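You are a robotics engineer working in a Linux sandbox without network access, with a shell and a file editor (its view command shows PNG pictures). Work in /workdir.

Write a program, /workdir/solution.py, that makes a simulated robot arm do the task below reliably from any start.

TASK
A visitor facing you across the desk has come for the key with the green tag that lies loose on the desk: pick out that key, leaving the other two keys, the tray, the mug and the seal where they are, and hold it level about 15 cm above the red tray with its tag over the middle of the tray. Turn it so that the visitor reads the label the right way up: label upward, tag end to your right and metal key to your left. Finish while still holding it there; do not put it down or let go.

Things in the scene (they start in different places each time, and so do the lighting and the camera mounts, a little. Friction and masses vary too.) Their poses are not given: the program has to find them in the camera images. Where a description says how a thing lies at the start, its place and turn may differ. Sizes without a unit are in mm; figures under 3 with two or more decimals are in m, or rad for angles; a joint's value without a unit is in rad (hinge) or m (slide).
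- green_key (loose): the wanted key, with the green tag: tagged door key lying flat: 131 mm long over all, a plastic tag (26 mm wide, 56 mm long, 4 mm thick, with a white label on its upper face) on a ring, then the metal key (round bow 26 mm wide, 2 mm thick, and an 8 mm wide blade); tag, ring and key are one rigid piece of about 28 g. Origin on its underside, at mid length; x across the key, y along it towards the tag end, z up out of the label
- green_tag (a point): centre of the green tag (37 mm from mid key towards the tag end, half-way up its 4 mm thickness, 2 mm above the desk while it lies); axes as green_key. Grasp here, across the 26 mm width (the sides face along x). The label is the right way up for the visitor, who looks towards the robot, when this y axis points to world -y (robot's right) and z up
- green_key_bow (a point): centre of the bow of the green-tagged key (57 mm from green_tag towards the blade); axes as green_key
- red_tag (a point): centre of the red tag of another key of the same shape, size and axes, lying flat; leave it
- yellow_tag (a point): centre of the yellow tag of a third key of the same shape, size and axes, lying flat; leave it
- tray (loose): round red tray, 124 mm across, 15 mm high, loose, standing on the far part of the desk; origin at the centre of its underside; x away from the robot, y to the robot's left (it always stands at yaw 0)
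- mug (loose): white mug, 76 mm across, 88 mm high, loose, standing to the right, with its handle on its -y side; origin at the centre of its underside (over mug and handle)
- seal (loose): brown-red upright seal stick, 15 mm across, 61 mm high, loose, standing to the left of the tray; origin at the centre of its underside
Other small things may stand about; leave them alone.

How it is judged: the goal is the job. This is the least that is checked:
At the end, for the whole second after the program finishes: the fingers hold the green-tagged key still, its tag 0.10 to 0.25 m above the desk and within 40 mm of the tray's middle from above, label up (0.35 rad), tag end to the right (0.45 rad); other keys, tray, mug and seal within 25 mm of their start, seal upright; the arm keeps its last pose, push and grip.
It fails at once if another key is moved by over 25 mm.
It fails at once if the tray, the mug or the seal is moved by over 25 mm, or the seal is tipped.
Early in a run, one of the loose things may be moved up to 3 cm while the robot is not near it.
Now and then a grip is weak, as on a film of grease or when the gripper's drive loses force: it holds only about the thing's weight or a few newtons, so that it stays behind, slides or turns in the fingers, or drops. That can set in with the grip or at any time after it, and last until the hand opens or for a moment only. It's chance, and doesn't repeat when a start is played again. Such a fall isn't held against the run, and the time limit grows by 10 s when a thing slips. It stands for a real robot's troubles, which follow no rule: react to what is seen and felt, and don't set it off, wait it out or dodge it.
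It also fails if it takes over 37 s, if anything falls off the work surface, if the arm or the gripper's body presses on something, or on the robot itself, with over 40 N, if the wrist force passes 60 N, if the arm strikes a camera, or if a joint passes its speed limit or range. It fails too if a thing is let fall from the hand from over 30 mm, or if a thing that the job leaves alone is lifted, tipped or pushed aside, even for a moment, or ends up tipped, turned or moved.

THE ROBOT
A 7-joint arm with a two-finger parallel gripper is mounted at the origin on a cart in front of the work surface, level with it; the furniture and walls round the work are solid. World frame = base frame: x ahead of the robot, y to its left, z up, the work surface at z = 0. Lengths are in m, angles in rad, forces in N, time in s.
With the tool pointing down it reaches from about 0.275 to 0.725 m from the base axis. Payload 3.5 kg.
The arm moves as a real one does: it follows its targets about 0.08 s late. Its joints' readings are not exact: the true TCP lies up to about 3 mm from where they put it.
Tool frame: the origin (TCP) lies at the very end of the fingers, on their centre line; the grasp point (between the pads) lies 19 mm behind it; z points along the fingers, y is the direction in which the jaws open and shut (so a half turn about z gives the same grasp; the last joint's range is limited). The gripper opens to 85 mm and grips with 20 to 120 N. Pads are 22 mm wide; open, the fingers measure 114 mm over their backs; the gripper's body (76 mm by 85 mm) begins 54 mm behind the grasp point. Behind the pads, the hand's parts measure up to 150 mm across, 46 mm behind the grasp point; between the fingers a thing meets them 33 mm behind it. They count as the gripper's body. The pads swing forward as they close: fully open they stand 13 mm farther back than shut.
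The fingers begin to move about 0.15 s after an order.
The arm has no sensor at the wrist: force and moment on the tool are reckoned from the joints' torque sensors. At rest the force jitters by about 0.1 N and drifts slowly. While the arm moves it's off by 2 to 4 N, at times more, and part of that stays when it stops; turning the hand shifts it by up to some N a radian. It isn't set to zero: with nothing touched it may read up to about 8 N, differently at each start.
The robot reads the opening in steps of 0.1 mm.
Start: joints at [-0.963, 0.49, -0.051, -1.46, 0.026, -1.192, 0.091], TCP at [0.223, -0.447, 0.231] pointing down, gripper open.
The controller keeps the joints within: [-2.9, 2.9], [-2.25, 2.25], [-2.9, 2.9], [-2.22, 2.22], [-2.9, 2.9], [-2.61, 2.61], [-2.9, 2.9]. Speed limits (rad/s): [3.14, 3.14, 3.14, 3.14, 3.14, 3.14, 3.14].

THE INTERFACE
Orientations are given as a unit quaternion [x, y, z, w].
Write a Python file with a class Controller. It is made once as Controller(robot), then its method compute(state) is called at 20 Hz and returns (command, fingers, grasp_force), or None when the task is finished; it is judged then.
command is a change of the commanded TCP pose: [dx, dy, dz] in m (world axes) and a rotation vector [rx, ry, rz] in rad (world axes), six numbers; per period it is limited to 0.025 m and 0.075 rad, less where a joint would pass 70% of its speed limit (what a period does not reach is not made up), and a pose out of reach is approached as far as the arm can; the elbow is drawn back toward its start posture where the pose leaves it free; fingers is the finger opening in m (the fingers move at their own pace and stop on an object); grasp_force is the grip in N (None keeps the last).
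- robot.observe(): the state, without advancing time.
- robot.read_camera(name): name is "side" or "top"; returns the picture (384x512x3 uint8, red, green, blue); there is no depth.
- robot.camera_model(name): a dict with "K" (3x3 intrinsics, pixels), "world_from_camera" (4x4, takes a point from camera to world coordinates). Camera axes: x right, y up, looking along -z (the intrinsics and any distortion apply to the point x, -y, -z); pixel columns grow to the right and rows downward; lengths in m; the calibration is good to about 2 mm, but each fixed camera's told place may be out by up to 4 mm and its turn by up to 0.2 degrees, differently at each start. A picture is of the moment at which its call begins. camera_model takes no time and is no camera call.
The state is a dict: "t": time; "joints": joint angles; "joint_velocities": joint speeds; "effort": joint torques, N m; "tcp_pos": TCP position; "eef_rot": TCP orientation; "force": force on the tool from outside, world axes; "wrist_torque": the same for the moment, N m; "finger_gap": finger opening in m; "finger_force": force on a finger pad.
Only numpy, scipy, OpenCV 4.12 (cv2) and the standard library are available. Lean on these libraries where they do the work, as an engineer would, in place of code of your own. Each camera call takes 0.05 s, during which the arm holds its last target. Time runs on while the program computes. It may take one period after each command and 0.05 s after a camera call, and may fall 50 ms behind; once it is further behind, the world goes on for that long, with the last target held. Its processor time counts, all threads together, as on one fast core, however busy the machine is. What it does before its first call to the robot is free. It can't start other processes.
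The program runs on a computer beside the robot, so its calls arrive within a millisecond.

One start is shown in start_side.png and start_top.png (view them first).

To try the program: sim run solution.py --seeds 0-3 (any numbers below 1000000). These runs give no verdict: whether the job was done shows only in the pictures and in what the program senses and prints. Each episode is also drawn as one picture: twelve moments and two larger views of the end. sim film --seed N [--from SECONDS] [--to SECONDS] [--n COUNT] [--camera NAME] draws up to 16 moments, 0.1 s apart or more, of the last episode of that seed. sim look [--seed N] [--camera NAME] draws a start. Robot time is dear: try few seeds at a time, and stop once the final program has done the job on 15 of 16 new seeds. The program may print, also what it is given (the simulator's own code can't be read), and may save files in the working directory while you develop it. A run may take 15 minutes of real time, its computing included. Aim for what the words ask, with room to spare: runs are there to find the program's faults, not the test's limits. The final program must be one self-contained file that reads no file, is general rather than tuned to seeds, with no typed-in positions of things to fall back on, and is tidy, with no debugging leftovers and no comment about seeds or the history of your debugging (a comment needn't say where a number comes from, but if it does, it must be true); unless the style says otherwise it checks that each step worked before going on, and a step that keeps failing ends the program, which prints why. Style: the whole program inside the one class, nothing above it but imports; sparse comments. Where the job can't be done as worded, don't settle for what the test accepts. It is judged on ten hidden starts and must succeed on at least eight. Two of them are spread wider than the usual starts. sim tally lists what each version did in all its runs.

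View /workdir/start_side.png

View /workdir/start_top.png

```bash
cd /workdir; ls -la; sim --help; sim run --help; sim look --help; sim film --help; nproc; python3 -c "import cv2,scipy;print(cv2.__version__,scipy.__version__)"
```

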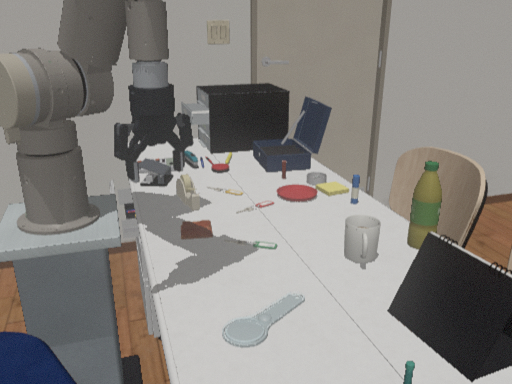

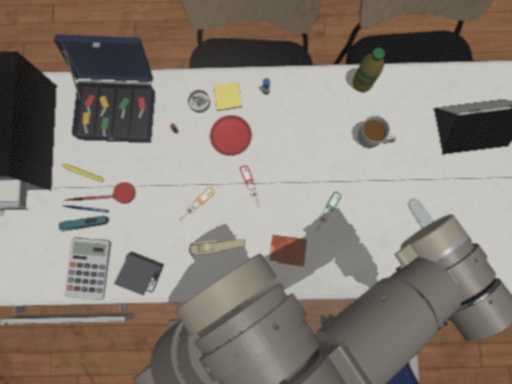

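```text
total 576
drwxr-xr-x  3 agent agent   4096 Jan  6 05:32 .
drwxr-xr-x 23 root  root    4096 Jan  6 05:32 ..
drwxr-xr-x  2 agent agent   4096 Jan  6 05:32 pics
-rw-r--r--  1 agent agent 292749 Jan  1  1970 start_side.png
-rw-r--r--  1 agent agent 279732 Jan  1  1970 start_top.png
usage: sim [-h] {run,look,film,tally} ...

positional arguments:
  {run,look,film,tally}

options:
  -h, --help            show this help message and exit
usage: sim run [-h] [--seeds SEEDS] [--film] program

positional arguments:
  program

options:
  -h, --help     show this help message and exit
  --seeds SEEDS
  --film
usage: sim look [-h] [--seed SEED] [--camera CAMERA]

options:
  -h, --help       show this help message and exit
  --seed SEED
  --camera CAMERA
usage: sim film [-h] [--seed SEED] [--from START] [--to STOP] [--n N]
                [--camera CAMERA]

options:
  -h, --help       show this help message and exit
  --seed SEED
  --from START
  --to STOP
  --n N
  --camera CAMERA
4
4.12.0 1.16.1
```

```bash
cd /workdir; for s in 1 2 3 4 5 6; do sim look --seed $s --camera top; done; ls pics
cat > probe.py <<'E'
import numpy as np, cv2, pickle, time
class Controller:
    def __init__(s, robot):
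        s.r=robot
    def compute(s, st):
        np.set_printoptions(precision=4,suppress=True)
        print(st)
        d={}
        for c in ("top","side"):
            d[c]=(s.r.read_camera(c), s.r.camera_model(c)); print(d[c][1])
        pickle.dump(d,open("/workdir/data/%d.pkl"%(time.time()*1000),"wb"))
        return None
E
mkdir -p data; sim run probe.py --seeds 0-1; ls data pics
```

```text
picture: /workdir/pics/look_1.png
picture: /workdir/pics/look_2.png
picture: /workdir/pics/look_3.png
picture: /workdir/pics/look_4.png
picture: /workdir/pics/look_5.png
picture: /workdir/pics/look_6.png
look_1.png
look_2.png
look_3.png
look_4.png
look_5.png
look_6.png
seed 0: ran (1.4 s)
  peaks (forces smoothed over 0.04 s; joint_speed as a share of its limit): {'wrist_N': 0.25, 'joint_speed': 0.0}
  printed:
    {'t': 0.0, 'joints': array([-0.9626,  0.4978, -0.0489, -1.4666,  0.0267, -1.1923,  0.0911]), 'joint_velocities': array([-0.0013,  0.0044,  0.0007, -0.0032,  0.0017,  0.0025,  0.0001]), 'effort': array([ -1.8489, -67.0406,  -9.2522,  24.8253,  -3.1823,   0.4887,
             0.1173]), 'tcp_pos': array([ 0.2222, -0.4435,  0.2252]), 'eef_rot': array([ 0.8507, -0.5256, -0.0062, -0.0038]), 'force': array([ 2.0687,  2.8014, -4.6175]), 'wrist_torque': array([ 0.428, -0.141,  0.104]), 'finger_force': 0.0, 'finger_gap': 0.08540999999999999}
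    {'K': array([[464.5431,   0.    , 258.0199],
           [  0.    , 464.5431, 185.5561],
           [  0.    ,   0.    ,   1.    ]]), 'world_from_camera': array([[ 0.004 ,  0.9845, -0.1752,  0.2991],
           [-1.    ,  0.0044,  0.0017, -0.0751],
           [ 0.0024,  0.1752,  0.9845,  1.3312],
           [ 0.    ,  0.    ,  0.    ,  1.    ]])}
    {'K': array([[476.8725,   0.    , 255.5097],
           [  0.    , 476.8725, 199.0818],
           [  0.    ,   0.    ,   1.    ]]), 'world_from_camera': array([[ 0.9437,  0.1345, -0.3022,  0.1177],
           [-0.3301,  0.3267, -0.8856, -1.2637],
           [-0.0204,  0.9355,  0.3527,  0.5022],
           [ 0.    ,  0.    ,  0.    ,  1.    ]])}
seed 1: ran (1.4 s)
  peaks (forces smoothed over 0.04 s; joint_speed as a share of its limit): {'wrist_N': 0.25, 'joint_speed': 0.0}
  printed:
    {'t': 0.0, 'joints': array([-0.9626,  0.4978, -0.0489, -1.4666,  0.0267, -1.1923,  0.0911]), 'joint_velocities': array([-0.001 ,  0.005 ,  0.0039, -0.0017,  0.0019,  0.0012,  0.0006]), 'effort': array([  0.5922, -65.3143,  -7.1789,  22.2135,  -1.6715,  -0.5915,
            -0.0381]), 'tcp_pos': array([ 0.2222, -0.4435,  0.2252]), 'eef_rot': array([ 0.8507, -0.5256, -0.0062, -0.0038]), 'force': array([ 0.0927, -3.5082, -1.2133]), 'wrist_torque': array([ 0.0118,  0.0034, -0.0384]), 'finger_force': 0.0, 'finger_gap': 0.08540999999999999}
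    {'K': array([[464.5431,   0.    , 258.0199],
           [  0.    , 464.5431, 185.5561],
           [  0.    ,   0.    ,   1.    ]]), 'world_from_camera': array([[-0.0192,  0.9884, -0.1508,  0.3013],
           [-0.9998, -0.0182,  0.0079, -0.0865],
           [ 0.0051,  0.1509,  0.9885,  1.3283],
           [ 0.    ,  0.    ,  0.    ,  1.    ]])}
    {'K': array([[476.8725,   0.    , 255.5097],
           [  0.    , 476.8725, 199.0818],
           [  0.    ,   0.    ,   1.    ]]), 'world_from_camera': array([[ 0.9485,  0.1298, -0.289 ,  0.1353],
           [-0.3167,  0.3612, -0.8771, -1.2585],
           [-0.0095,  0.9234,  0.3837,  0.5251],
           [ 0.    ,  0.    ,  0.    ,  1.    ]])}
2 run
data:
1799213553126.pkl
1799213554056.pkl

pics:
look_1.png
look_2.png
look_3.png
look_4.png
look_5.png
look_6.png
```

```bash
cd /workdir; for s in 7 8 9 10 11 12; do sim look --seed $s --camera top; done >/dev/null; python3 -c "
import cv2,numpy as np
im=[cv2.imread(f'pics/look_{i}.png') for i in range(1,13)]
print(im[0].shape)
cv2.imwrite('m.png',np.vstack([np.hstack(im[i*3:i*3+3]) for i in range(4)]))"
```

View /workdir/m.png

```text
(384, 512, 3)
```

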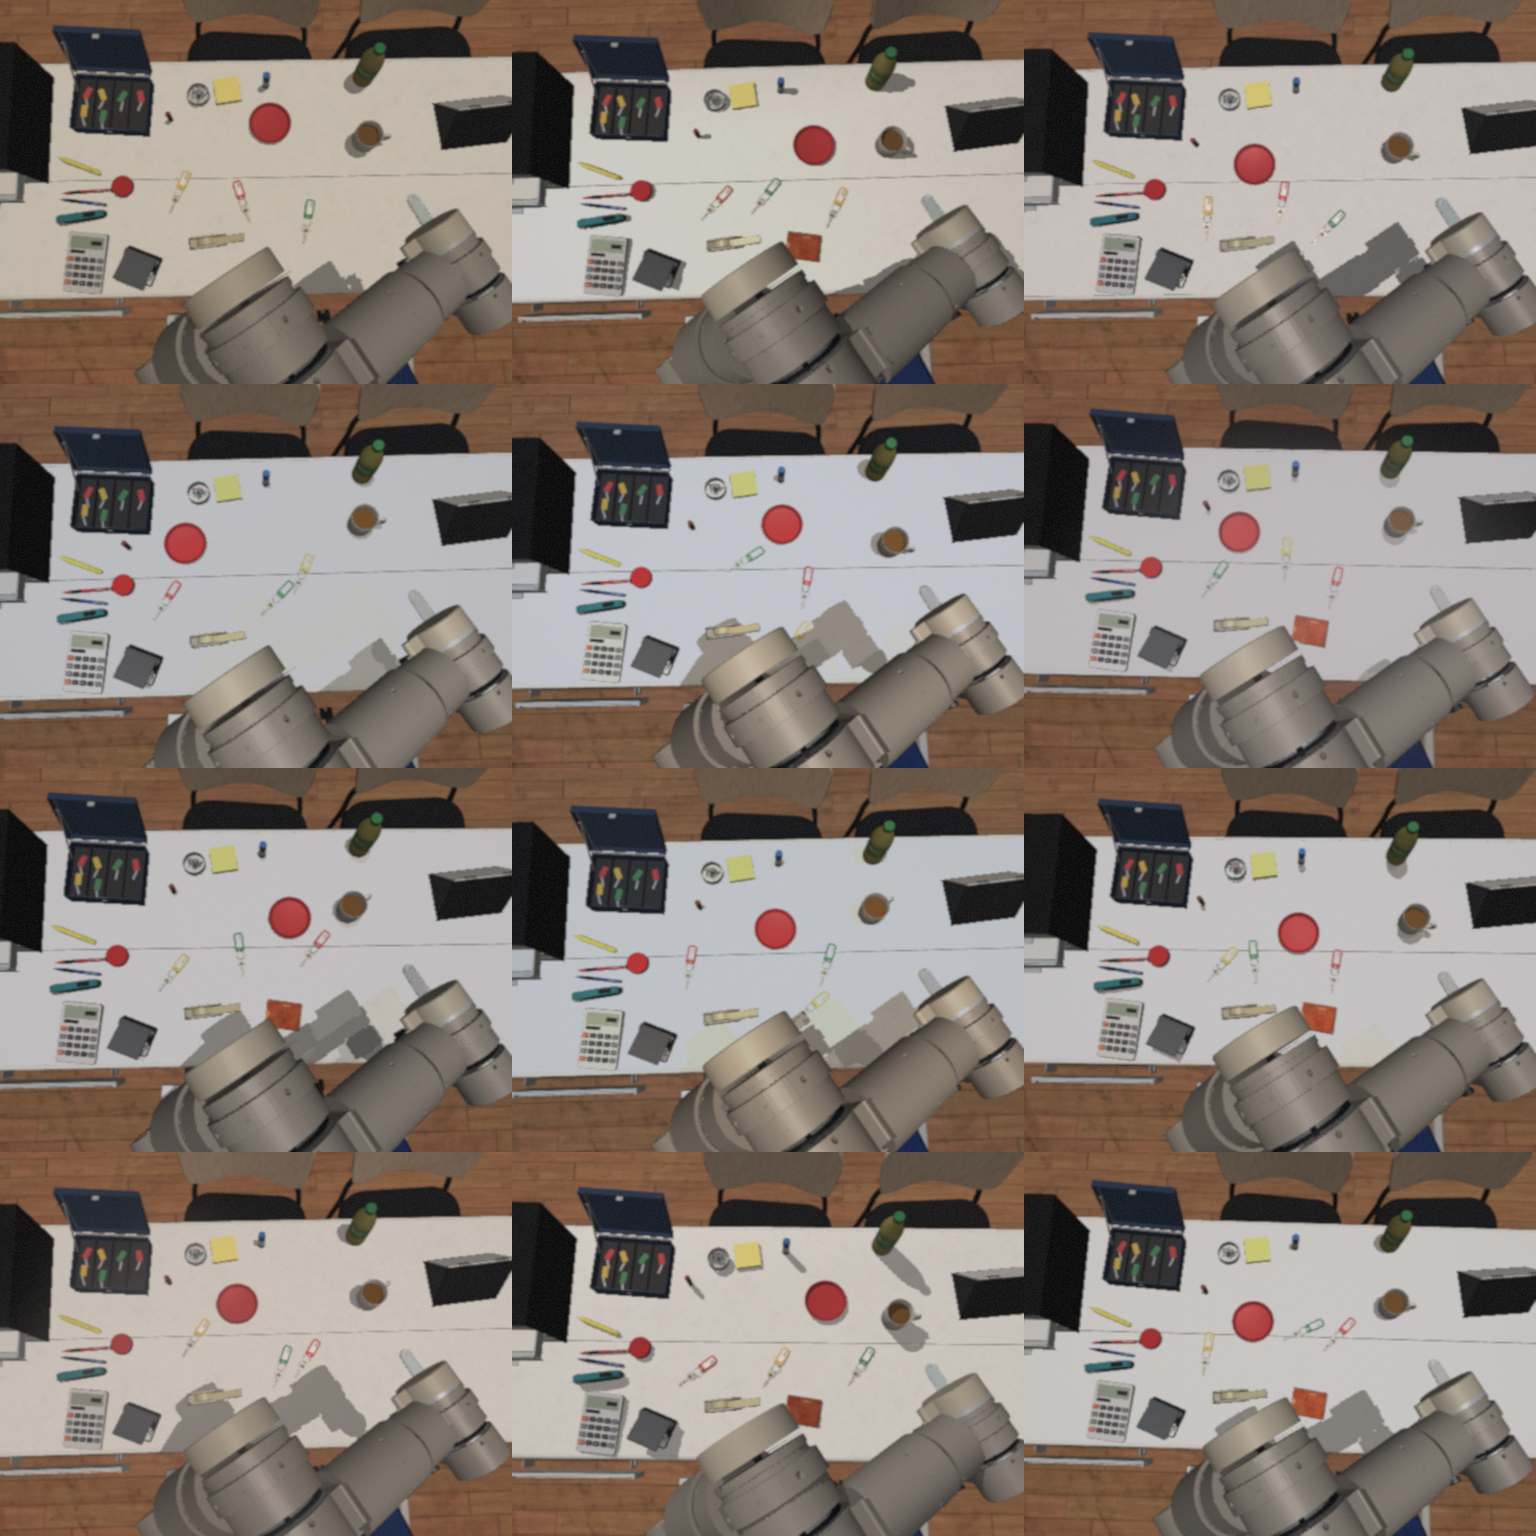

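```bash
cd /workdir; cat > rect.py <<'E'
import cv2,numpy as np,pickle,glob
def rect(img,m,x0,x1,y0,y1,z,res):
    X,Y=np.meshgrid(np.arange(x1,x0,-res),np.arange(y1,y0,-res),indexing='ij')
    P=np.stack([X,Y,np.full_like(X,z)],-1)
    T=np.array(m['world_from_camera']);c=(P-T[:3,3])@T[:3,:3]*[1,-1,-1]
    u=(c/c[...,2:])@np.array(m['K']).T
    return cv2.remap(img,u[...,0].astype('f4'),u[...,1].astype('f4'),cv2.INTER_CUBIC)
if __name__=="__main__":
  rows=[]
  for f in sorted(glob.glob('data/*.pkl')):
    d=pickle.load(open(f,'rb'))
    rows.append(np.hstack([rect(*d[c],.2,.85,-.45,.4,.004,.001) for c in('top','side')]))
  cv2.imwrite('m.png',np.vstack(rows)[...,::-1])
E
python3 rect.py
```

View /workdir/m.png

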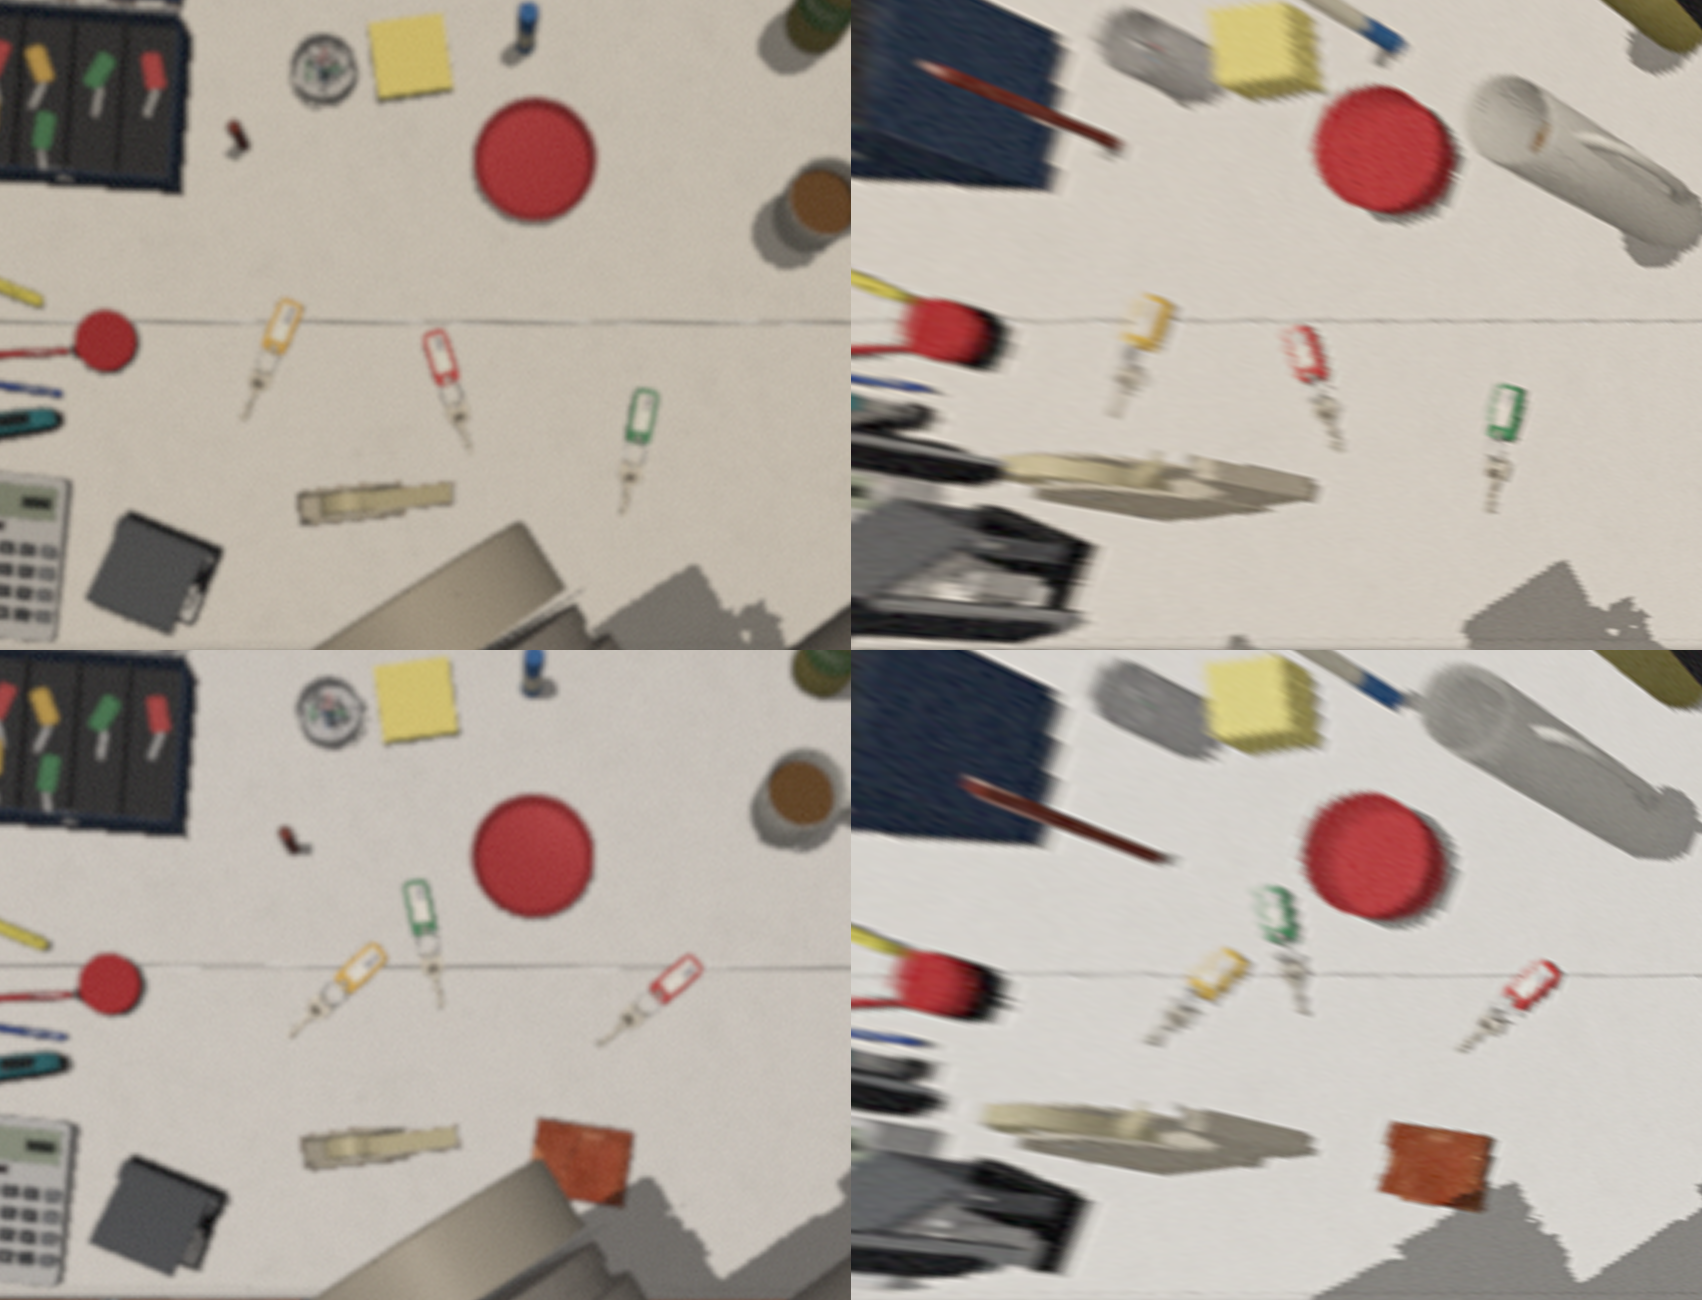

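```bash
cd /workdir; cat > exp1.py <<'E'
import numpy as np, cv2, pickle
from scipy.spatial.transform import Rotation as R
class Controller:
    def __init__(s, robot):
        s.r=robot; s.g=s.run(); s.gap=.085; s.f=40; s.log=[]; s.im={}
    def compute(s, st):
        s.s=st; s.log.append(st)
        try: c=next(s.g)
        except StopIteration:
            pickle.dump((s.log,s.im,{c:s.r.camera_model(c) for c in("top","side")}),open("/workdir/exp1.pkl","wb")); return None
        return c,s.gap,s.f
    def snap(s,n):
        s.im[n]=({c:s.r.read_camera(c) for c in("top","side")},s.s)
    def wait(s,n):
        for _ in range(n): yield np.zeros(6)
    def move(s,p,yaw,T):
        Rg=R.from_euler('z',yaw)*R.from_euler('x',np.pi)
        d=np.r_[p-s.s['tcp_pos'],(Rg*R.from_quat(s.s['eef_rot']).inv()).as_rotvec()]
        u=np.linspace(0,1,int(T*20)+1)
        for w in np.diff(u*u*(3-2*u)): yield d*w
        for i in range(6):
            yield np.zeros(6)
            print(round(s.s['t'],2),np.round((s.s['tcp_pos']-p)*1000,1),end=' | ')
        print(np.round((Rg*R.from_quat(s.s['eef_rot']).inv()).as_rotvec(),4),s.s['joints'].round(2))
    def run(s):
        s.snap('start')
        tag=np.array([.85-.416,.4-.642,0]); yaw=np.radians(-9)
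        s.gap=.05
        yield from s.move(tag+[0,0,.07],yaw,2)
        s.snap('hover')
        yield from s.move(tag+[0,0,.012],yaw,.7)
        s.snap('low')
        f0=s.s['force'].copy()
        for i in range(70):
            yield np.array([0,0,-.0005,0,0,0])
            print(np.round(s.s['tcp_pos']*1000,2),np.round(s.s['force']-f0,2),s.s['finger_gap'],s.s['finger_force'])
            if s.s['force'][2]-f0[2]>8:break
        for i in range(12):
            yield np.array([0,0,.001*(i<5),0,0,0])
            print('up',np.round(s.s['tcp_pos']*1000,2),np.round(s.s['force']-f0,2),s.s['finger_gap'],s.s['finger_force'])
        s.gap=0
        for i in range(16):
            yield np.zeros(6)
            print('cl',np.round(s.s['tcp_pos']*1000,2),np.round(s.s['force']-f0,2),s.s['finger_gap'],s.s['finger_force'])
        s.snap('closed')
        yield from s.move(tag+[0,0,.025],yaw,.6)
        s.snap('lift')
        yield from s.move(tag+[0,0,.16],yaw,1)
        s.snap('high')
        yield from s.move(np.array([.69,-.135,.16]),-np.pi/2,2)
        s.snap('end'); print(s.s)
E
sim run exp1.py --seeds 1; ls pics
```

```text
seed 1: ran (12.8 s)
  peaks (forces smoothed over 0.04 s; joint_speed as a share of its limit): {'wrist_N': 12.33, 'joint_speed': 0.41}
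  printed:
    2.15 [ 1.6 -2.9  5.7] | 2.2 [ 1.6 -3.3  5.8] | 2.25 [ 1.3 -4.1  6.1] | 2.3 [ 1.1 -4.6  6.4] | 2.35 [ 1.3 -4.7  6.5] | 2.4 [ 1.5 -4.6  6.4] | [0.0035 0.0158 0.001 ] [-0.45  0.64  0.07 -1.72 -0.06 -0.76 -0.2 ]
    3.25 [-2.   1.7 -1.7] | 3.3 [-2.3  1.7 -1.8] | 3.35 [-1.8  1.3 -1.1] | 3.4 [-1.1  0.9 -0.8] | 3.45 [-0.6  0.7 -0.4] | 3.5 [-0.   0.5  0.1] | [-0.0005 -0.0001  0.0001] [-0.41  0.78  0.02 -1.72 -0.02 -0.64 -0.22]
    [ 434.15 -241.6    12.24] [-0.06  0.22 -0.13] 0.05005 0.0
    [ 433.98 -241.46   11.91] [ 0.03  0.16 -0.5 ] 0.05005 0.0
    [ 433.69 -241.2    11.3 ] [ 0.16  0.6  -0.76] 0.05005 0.0
    [ 433.3  -241.1    10.58] [-0.25  1.03 -0.97] 0.05005 0.0
    [ 433.06 -241.12    9.93] [-0.5   0.75 -0.8 ] 0.05005 0.0
    [ 433.19 -241.18    9.33] [-0.63  0.48  0.01] 0.05005 0.0
    [ 433.32 -241.19    8.79] [-0.26  0.44  0.3 ] 0.05005 0.0
    [ 433.4  -241.18    8.29] [-0.65  0.34  0.01] 0.05005 0.0
    [ 433.44 -241.18    7.79] [-0.87  0.4   0.01] 0.05005 0.0
    [ 433.48 -241.21    7.31] [-0.66  0.65 -0.59] 0.05005 0.0
    [ 433.52 -241.23    6.82] [-0.58  0.44 -0.24] 0.05005 0.0
    [ 433.54 -241.24    6.32] [-0.58 -0.07 -0.2 ] 0.05005 0.0
    [ 433.56 -241.25    5.82] [-0.72  0.01 -0.3 ] 0.05005 0.0
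    [ 433.58 -241.25    5.32] [-0.89  0.22  0.  ] 0.05005 0.0
    [ 433.59 -241.26    4.82] [-1.43  0.44 -0.34] 0.05005 0.0
    [ 433.6  -241.26    4.32] [-1.28  0.1  -0.47] 0.05005 0.0
    [ 433.6  -241.27    3.82] [-1.25 -0.45 -0.59] 0.05005 0.0
    [ 433.61 -241.27    3.32] [-0.87 -0.76 -0.28] 0.05005 0.0
    [ 433.61 -241.27    2.82] [-0.99 -0.3  -0.6 ] 0.05005 0.0
    [ 433.62 -241.28    2.32] [-1.06 -0.53 -0.21] 0.05005 0.0
    [ 433.62 -241.28    1.82] [-1.16 -0.81  0.05] 0.05005 0.0
    [ 433.62 -241.28    1.32] [-1.27 -0.53 -0.05] 0.05005 0.0
    [ 433.63 -241.28    0.82] [-0.9  -0.21  0.18] 0.05005 0.0
    [ 4.3363e+02 -2.4128e+02  3.2000e-01] [-0.59 -0.04  0.4 ] 0.05005 0.0
    [ 4.3363e+02 -2.4128e+02 -1.8000e-01] [-0.44 -0.52  0.93] 0.05005 0.0
    [ 433.63 -241.28   -0.68] [-0.64 -0.48  1.04] 0.05005 0.0
    [ 433.63 -241.28   -1.18] [-0.48 -0.94  0.61] 0.05005 0.0
    [ 433.63 -241.28   -1.67] [-0.75 -1.17  0.7 ] 0.05005 0.0
    [ 433.63 -241.28   -2.18] [-0.53 -0.69  0.95] 0.05005 0.0
    [ 433.63 -241.28   -2.68] [-0.29 -0.5   0.96] 0.05005 0.0
    [ 433.63 -241.28   -3.18] [-0.23 -0.26  1.44] 0.05005 0.0
    [ 433.64 -241.3    -3.57] [-1.05  2.16 15.83] 0.05005 7.555537683656439
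    up [ 433.68 -241.31   -3.57] [-2.5   2.69 13.6 ] 0.05005 5.990617312781978
    up [ 433.67 -241.32   -3.55] [-2.08  2.41  9.28] 0.05005 3.9115269153990084
    up [ 433.65 -241.29   -3.52] [-0.77  0.65  4.93] 0.05005 1.8001773452851921
    up [ 433.35 -241.13   -3.32] [-0.01 -0.36  1.38] 0.05005 0.0
    up [ 432.99 -240.99   -2.48] [-0.9  -0.88  1.1 ] 0.05005 0.0
    up [ 433.09 -241.07   -1.16] [-0.7  -0.69  0.84] 0.05005 0.0
    up [ 4.3352e+02 -2.4134e+02 -4.0000e-02] [-0.1  -0.37  0.83] 0.05005 0.0
    up [ 4.3382e+02 -2.4148e+02  3.6000e-01] [-0.75 -0.46  0.82] 0.05005 0.0
    up [ 4.3373e+02 -2.4138e+02  3.6000e-01] [-0.96 -0.46  0.34] 0.05005 0.0
    up [ 433.66 -241.29    0.48] [-1.02 -0.49  0.63] 0.05005 0.0
    up [ 433.76 -241.32    0.68] [-0.76 -0.6   0.89] 0.05005 0.0
    up [ 433.81 -241.35    0.79] [-0.81 -0.8   0.74] 0.05005 0.0
    cl [ 433.89 -241.4     0.96] [-0.94 -0.87  0.72] 0.05005 0.0
    cl [ 434.   -241.45    1.13] [-1.09 -0.57  0.72] 0.05005 0.0
    cl [ 434.06 -241.47    1.25] [-1.25 -0.4   0.63] 0.05005 0.0
    cl [ 434.14 -241.5     1.4 ] [-1.66 -0.69  0.49] 0.04407 0.0
    cl [ 434.23 -241.55    1.54] [-1.28 -1.02  0.99] 0.036789999999999996 0.20881107564491685
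    cl [ 434.25 -241.6     1.53] [-1.04 -0.59  0.69] 0.029249999999999998 0.03810089430771768
    cl [ 434.33 -241.71    1.69] [-2.25  0.33  4.96] 0.023659999999999997 39.33125111603658
    cl [ 434.44 -241.78    1.69] [-2.19  0.7  10.59] 0.02353 39.35847709151858
    cl [ 434.44 -241.79    1.7 ] [-2.08  0.82  8.22] 0.02353 39.26034250205703
    cl [ 434.44 -241.78    1.69] [-1.99  0.57  8.93] 0.02353 39.362984384424635
    cl [ 434.44 -241.78    1.7 ] [-2.1   0.59  8.79] 0.02353 39.32205957182305
    cl [ 434.44 -241.78    1.7 ] [-2.14  0.59  8.82] 0.02353 39.33036051563249
    cl [ 434.44 -241.78    1.69] [-2.1   0.62  8.83] 0.02353 39.33165809579805
    cl [ 434.45 -241.78    1.7 ] [-2.09  0.61  8.82] 0.02353 39.331242062435194
    cl [ 434.45 -241.78    1.7 ] [-2.04  0.65  8.82] 0.02353 39.33412565278559
    cl [ 434.45 -241.78    1.7 ] [-2.02  0.68  8.82] 0.02353 39.33498548642092
    7.35 [-0.4  0.3 -0.6] | 7.4 [-0.5  0.3 -0.6] | 7.45 [-0.7  0.5 -0.7] | 7.5 [-0.6  0.5 -0.5] | 7.55 [-0.5  0.4 -0.4] | 7.6 [-0.5  0.4 -0.4] | [-0.0007 -0.0007  0.0001] [-0.36  0.79 -0.06 -1.68  0.06 -0.68 -0.29]
    8.75 [ 0.1 -0.1  0.5] | 8.8 [-0.2 -0.   0.4] | 8.85 [-0.4  0.1  0.1] | 8.9 [-0.2 -0.2  0.5] | 8.95 [-0.3 -0.2  0.4] | 9.0 [-0.4 -0.2  0.1] | [0.0004 0.     0.0008] [-0.35  0.57 -0.07 -1.57  0.05 -1.   -0.28]
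    11.15 [-0.8  2.1 -5.2] | 11.2 [-0.2  2.3 -4.6] | 11.25 [-0.2  1.8 -4.1] | 11.3 [-0.5  1.  -3.2] | 11.35 [-0.7  0.5 -2.2] | 11.4 [-0.6  0.3 -1.5] | [-0.0012 -0.0021 -0.0008] [-0.14  1.06  0.1  -0.57 -0.08 -1.51  1.48]
    {'t': 11.4, 'joints': array([-0.13907831,  1.06003777,  0.09634691, -0.57471935, -0.08319135,
           -1.51124491,  1.48331234]), 'joint_velocities': array([-0.02664382, -0.04462309,  0.08660694, -0.04626486, -0.07133998,
            0.02001572,  0.02403253]), 'effort': array([  -1.31980805, -112.65079703,   -4.0777344 ,   19.44680221,
             -3.58980217,    1.70165237,    0.25894635]), 'tcp_pos': array([ 0.68937965, -0.13466428,  0.1584679 ]), 'eef_rot': array([ 7.07378339e-01, -7.06834087e-01, -1.16200207e-03,  3.31044932e-04]), 'force': array([-1.11702708, -4.09236915, -1.26123984]), 'wrist_torque': array([-0.01003654,  0.01594852,  0.00414474]), 'finger_force': 39.164745344041876, 'finger_gap': 0.023399999999999997}
seed 1 drawn, picture: /workdir/pics/film_3_1.png
1 run
film_3_1.png
look_1.png
look_10.png
look_11.png
look_12.png
look_2.png
look_3.png
look_4.png
look_5.png
look_6.png
look_7.png
look_8.png
look_9.png
```

View /workdir/pics/film_3_1.png

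```bash
cd /workdir; python3 -c "
import cv2,numpy as np,pickle
log,im,m=pickle.load(open('exp1.pkl','rb'))
def proj(p,m):
    T=m['world_from_camera'];c=(p-T[:3,3])@T[:3,:3]*[1,-1,-1];return (m['K']@(c/c[2]))[:2]
ns=['hover','low','closed','lift','high','end']
t=[]
for n in ns:
    u=proj(im[n][1]['tcp_pos'],m['side']).astype(int)
    t.append(cv2.resize(im[n][0]['side'][u[1]-40:u[1]+40,u[0]-50:u[0]+50],None,fx=5.12,fy=5.12,interpolation=cv2.INTER_CUBIC))
a=np.vstack([np.hstack(t[:3]),np.hstack(t[3:]),np.hstack([im[n][0]['top'] for n in ('hover','high','end')])])
cv2.imwrite('m.png',a[...,::-1])"
```

View /workdir/m.png

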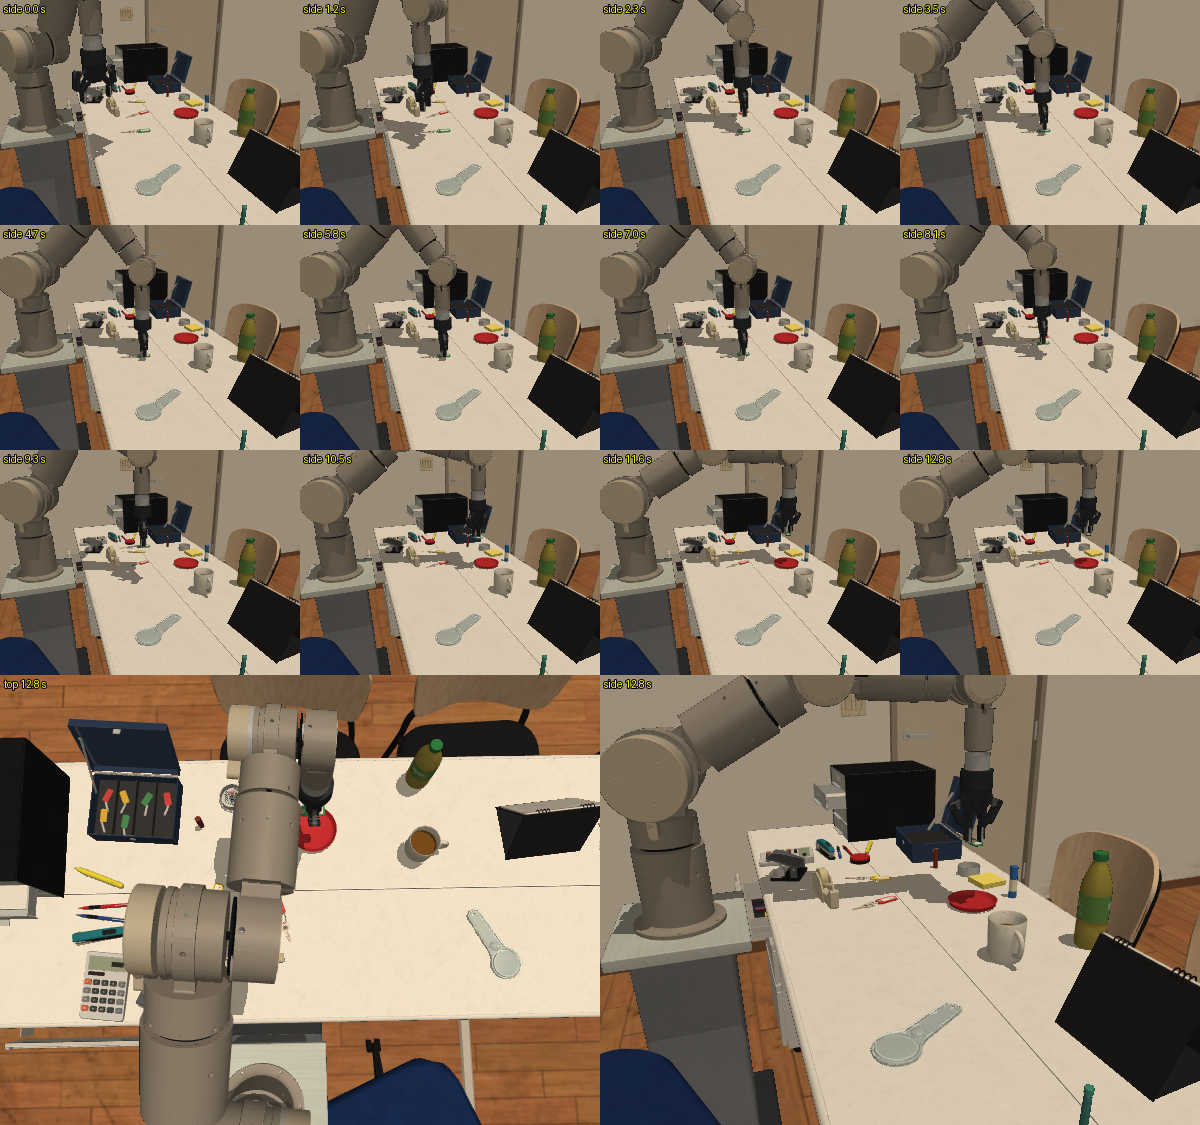

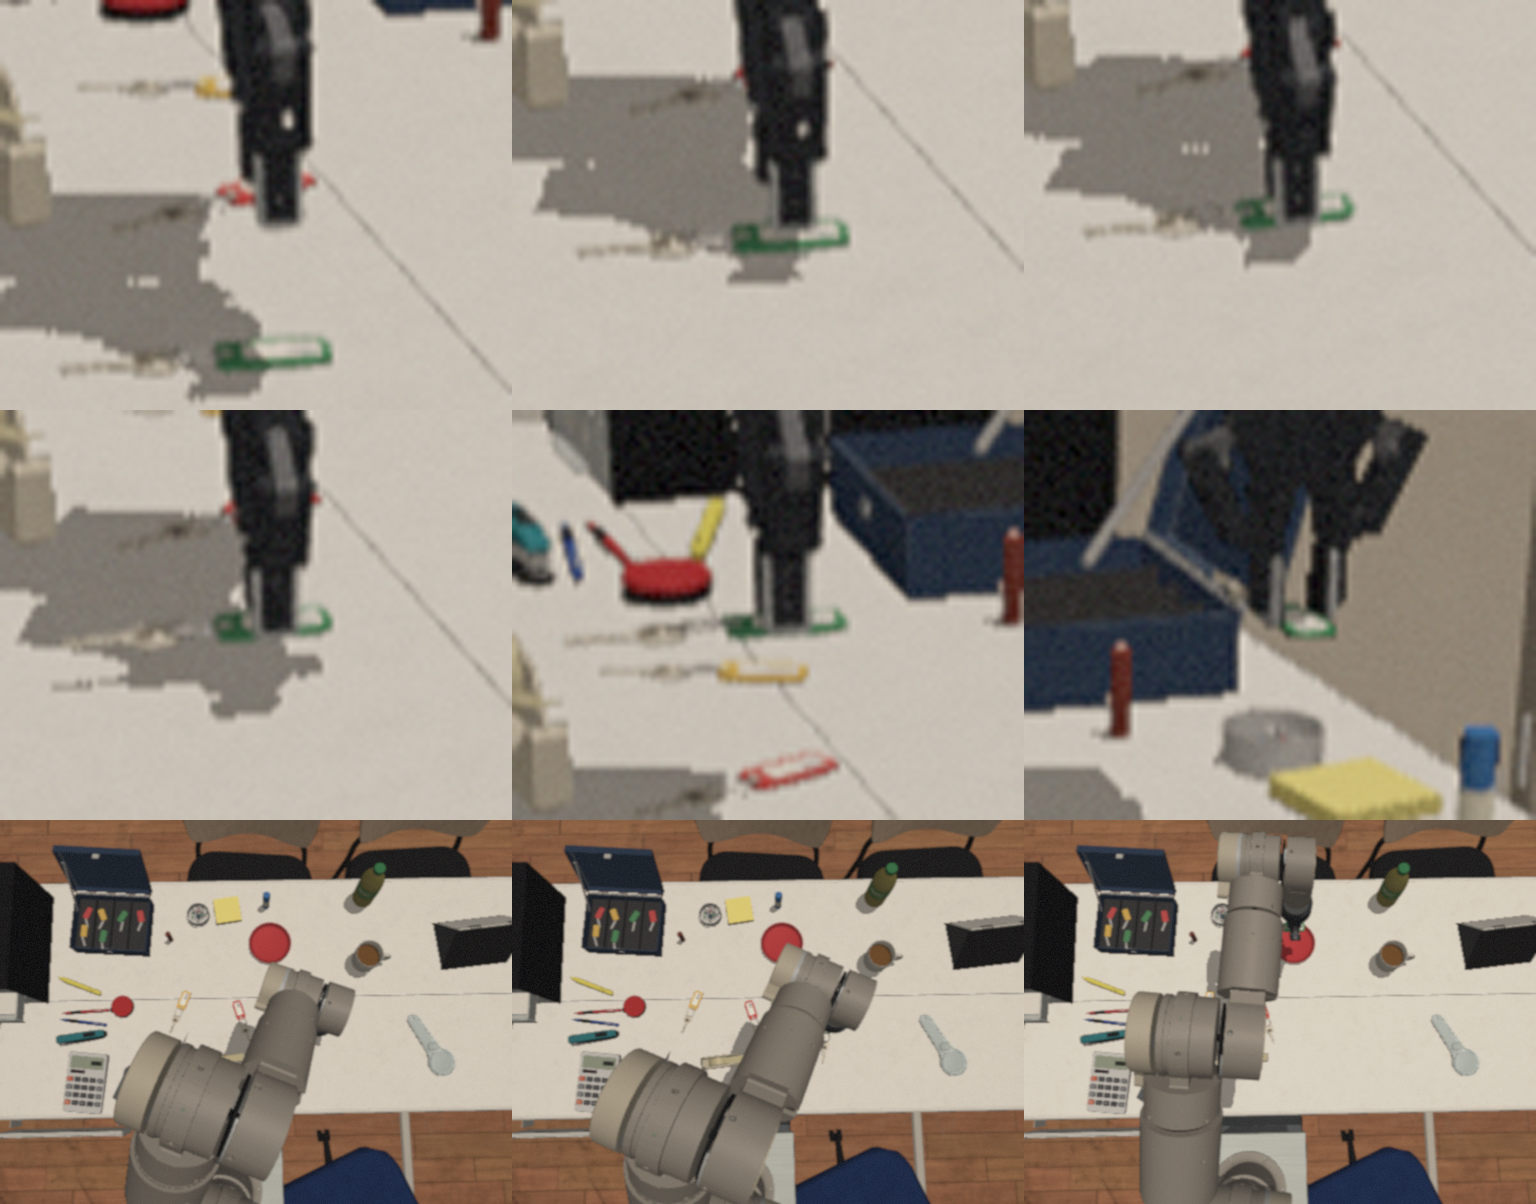

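```bash
cd /workdir; python3 - <<'E'
s=open('exp1.py').read().replace('exp1.pkl','exp2.pkl')
s=s[:s.index('    def run')].replace("            print(round(s.s['t'],2),np.round((s.s['tcp_pos']-p)*1000,1),end=' | ')\n","").replace("print(np.round((Rg","print(np.round((s.s['tcp_pos']-p)*1000,1),np.round((Rg")
s+='''    def touch(s):
        f0=s.s['force'].copy()
        for i in range(70):
            yield np.array([0,0,-.0005,0,0,0])
            if s.s['force'][2]-f0[2]>4:break
        print('touch',s.s['finger_gap'],s.s['tcp_pos'][2]*1000,s.s['force'][2]-f0[2])
    def run(s):
        s.snap('start')
        yield from s.move(np.array([.0,-.5,.23]),-1.4,1.0); s.snap('a')
        yield from s.move(np.array([.15,-.65,.23]),-1.2,1.0); s.snap('b')
        tag=np.array([.85-.416,.4-.642,0]); yaw=np.radians(-9)
        s.gap=.05
        fr=tag+[0,-.1,0]
        yield from s.move(fr+[0,0,.03],yaw,1.6)
        for g in (.05,.04,.026):
            s.gap=g
            yield from s.move(fr+[0,0,.005],yaw,.4)
            yield from s.touch()
        s.gap=.05
        yield from s.move(fr+[0,0,.03],yaw,.4)
        tag[0]-=.006
        yield from s.move(tag+[0,0,.03],yaw,.6)
        yield from s.move(tag+[0,0,.003],yaw,.5)
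        yield from s.touch()
        z=s.s['tcp_pos'][2]
        yield from s.move(tag+[0,0,z+.0036],yaw,.2)
        s.gap=0;f0=s.s['force'].copy()
        for i in range(10):
            yield np.zeros(6)
            print('cl',np.round(s.s['tcp_pos']*1000,2),np.round(s.s['force']-f0,2),s.s['finger_gap'],s.s['finger_force'])
        s.snap('closed')
        yield from s.move(tag+[0,0,.16],yaw,.8)
        s.snap('high')
        yield from s.move(np.array([.69,-.135,.16]),-np.pi/2,1.6)
        s.snap('end');print(s.s['finger_gap'])
        yield from s.move(np.array([.75,-.135,.16]),-np.pi/2,1.2)
        yield from s.move(np.array([.62,-.135,.16]),-np.pi/2,1.2)
        s.f=20
        yield from s.wait(5)
        g=s.s['finger_gap']; print(g)
        for i in range(24):
            s.gap=.0245+.0001*i
            yield from s.wait(1)
            s.snap('w%d'%i); print(i,s.s['finger_gap'],s.s['finger_force'])
            if s.s['t']>35: break
'''
open('exp2.py','w').write(s)
E
sim run exp2.py --seeds 1
```

```text
seed 1: ran (24.6 s)
  peaks (forces smoothed over 0.04 s; joint_speed as a share of its limit): {'wrist_N': 17.79, 'joint_speed': 0.73}
  printed:
    [ 2.1 -3.6  5.1] [ 0.0126  0.0033 -0.0002] [-1.37  0.51 -0.13 -1.42  0.07 -1.19 -0.11]
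    [-0.7 -0.2  0.8] [ 0.0016 -0.001   0.0009] [-1.34  0.86  0.21 -0.76 -0.16 -1.54  0.01]
    [-0.9 -1.7  1.1] [0.0014 0.0012 0.0022] [-0.66  0.8   0.14 -1.57 -0.14 -0.78 -0.3 ]
    [ 0.9  1.3 -0.8] [-0.0012  0.0001 -0.0017] [-0.63  0.86  0.1  -1.55 -0.11 -0.74 -0.32]
    touch 0.05005 -3.642497674253408 13.442255347648148
    [ 0.3 -0.1 -0.4] [ 0.0006  0.001  -0.0001] [-0.6   0.87  0.05 -1.53 -0.06 -0.74 -0.37]
    touch 0.04004 -2.0514294599914655 5.602279502755951
    [ 0.1 -0.  -0.8] [ 0.0002  0.0003 -0.    ] [-0.58  0.88  0.02 -1.51 -0.03 -0.75 -0.39]
    touch 0.026 -0.7269352132973743 9.734524189629214
    [ 0.2 -0.1 -0.4] [0.0005 0.0011 0.    ] [-0.57  0.84  0.01 -1.5  -0.01 -0.8  -0.4 ]
    [-0.5  0.1 -0.2] [-0.0004 -0.001   0.001 ] [-0.36  0.77 -0.06 -1.7   0.06 -0.68 -0.3 ]
    [-0.3 -0.1 -1. ] [-0.0009 -0.0006  0.    ] [-0.36  0.82 -0.06 -1.7   0.07 -0.62 -0.31]
    touch 0.05005 -3.550206406721986 12.634563690653867
    [-0.1  0.  -1.4] [-0.     -0.0004 -0.    ] [-0.36  0.83 -0.07 -1.69  0.09 -0.62 -0.31]
    cl [ 427.9  -242.01   -1.18] [-0.04 -0.01  0.07] 0.05005 0.0
    cl [ 427.93 -242.05   -1.07] [-0.27 -0.08  0.04] 0.05005 0.0
    cl [ 427.97 -242.06   -0.97] [-0.28 -0.05 -0.13] 0.05005 0.0
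    cl [ 428.   -242.09   -0.9 ] [-0.27 -0.51  0.2 ] 0.04407 0.3100168092714739
    cl [ 428.02 -242.14   -0.83] [-0.08 -0.16 -0.18] 0.036789999999999996 0.11597625174545101
    cl [ 428.02 -242.15   -0.78] [-0.15 -0.19 -0.15] 0.029249999999999998 0.09707740257908881
    cl [ 4.2845e+02 -2.4153e+02 -3.1000e-01] [0.33 0.94 2.21] 0.022879999999999998 40.048173590475926
    cl [ 4.2850e+02 -2.4153e+02 -3.5000e-01] [-0.13  4.16  9.6 ] 0.022359999999999998 39.646587007446215
    cl [ 4.2850e+02 -2.4152e+02 -3.4000e-01] [-0.34  2.27  8.66] 0.02223 39.925500493263826
    cl [ 4.2851e+02 -2.4150e+02 -3.2000e-01] [0.2  2.58 5.51] 0.02223 39.131850181147456
    [-0.2 -0.4  0.1] [0.001  0.0006 0.0006] [-0.34  0.57 -0.09 -1.58  0.06 -1.   -0.29]
    [-1.3 -0.3 -1.5] [-0.0011 -0.003   0.0004] [-0.13  1.07  0.07 -0.56 -0.06 -1.51  1.48]
    0.021969999999999996
    [-4.2 -2.3 -1.6] [-0.0001 -0.002   0.0046] [-0.46  1.15  1.42 -0.54 -1.22 -1.86  1.68]
    [1.  1.9 1.8] [-0.0005  0.0031 -0.0045] [-0.46  0.7   0.61 -1.3  -0.4  -1.25  1.72]
    0.021969999999999996
    0 0.021969999999999996 39.16907534468919
    1 0.024439999999999996 13.914489182643592
    2 0.024699999999999996 12.965281249489635
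    3 0.024699999999999996 12.036697526928037
    4 0.024829999999999998 11.108553466619924
    5 0.024959999999999996 10.180417040828615
    6 0.025089999999999998 9.25010867184028
    7 0.025089999999999998 8.330084510380402
    8 0.02522 7.42728341021575
    9 0.025349999999999998 6.54284899646882
    10 0.02548 5.679630850791
    11 0.02548 4.836754071875475
    12 0.025609999999999997 4.037508267501835
    13 0.02574 3.297653228219133
    14 0.025869999999999997 2.627032017626334
    15 0.025869999999999997 2.0249456133751664
    16 0.026 1.4880776281643193
    17 0.026129999999999997 0.996945026126923
    18 0.02626 0.40508306397896376
    19 0.02626 0.0
    20 0.026389999999999997 0.0
    21 0.02652 0.0
    22 0.026649999999999997 0.0
    23 0.026649999999999997 0.0
seed 1 drawn, picture: /workdir/pics/film_4_1.png
1 run
```

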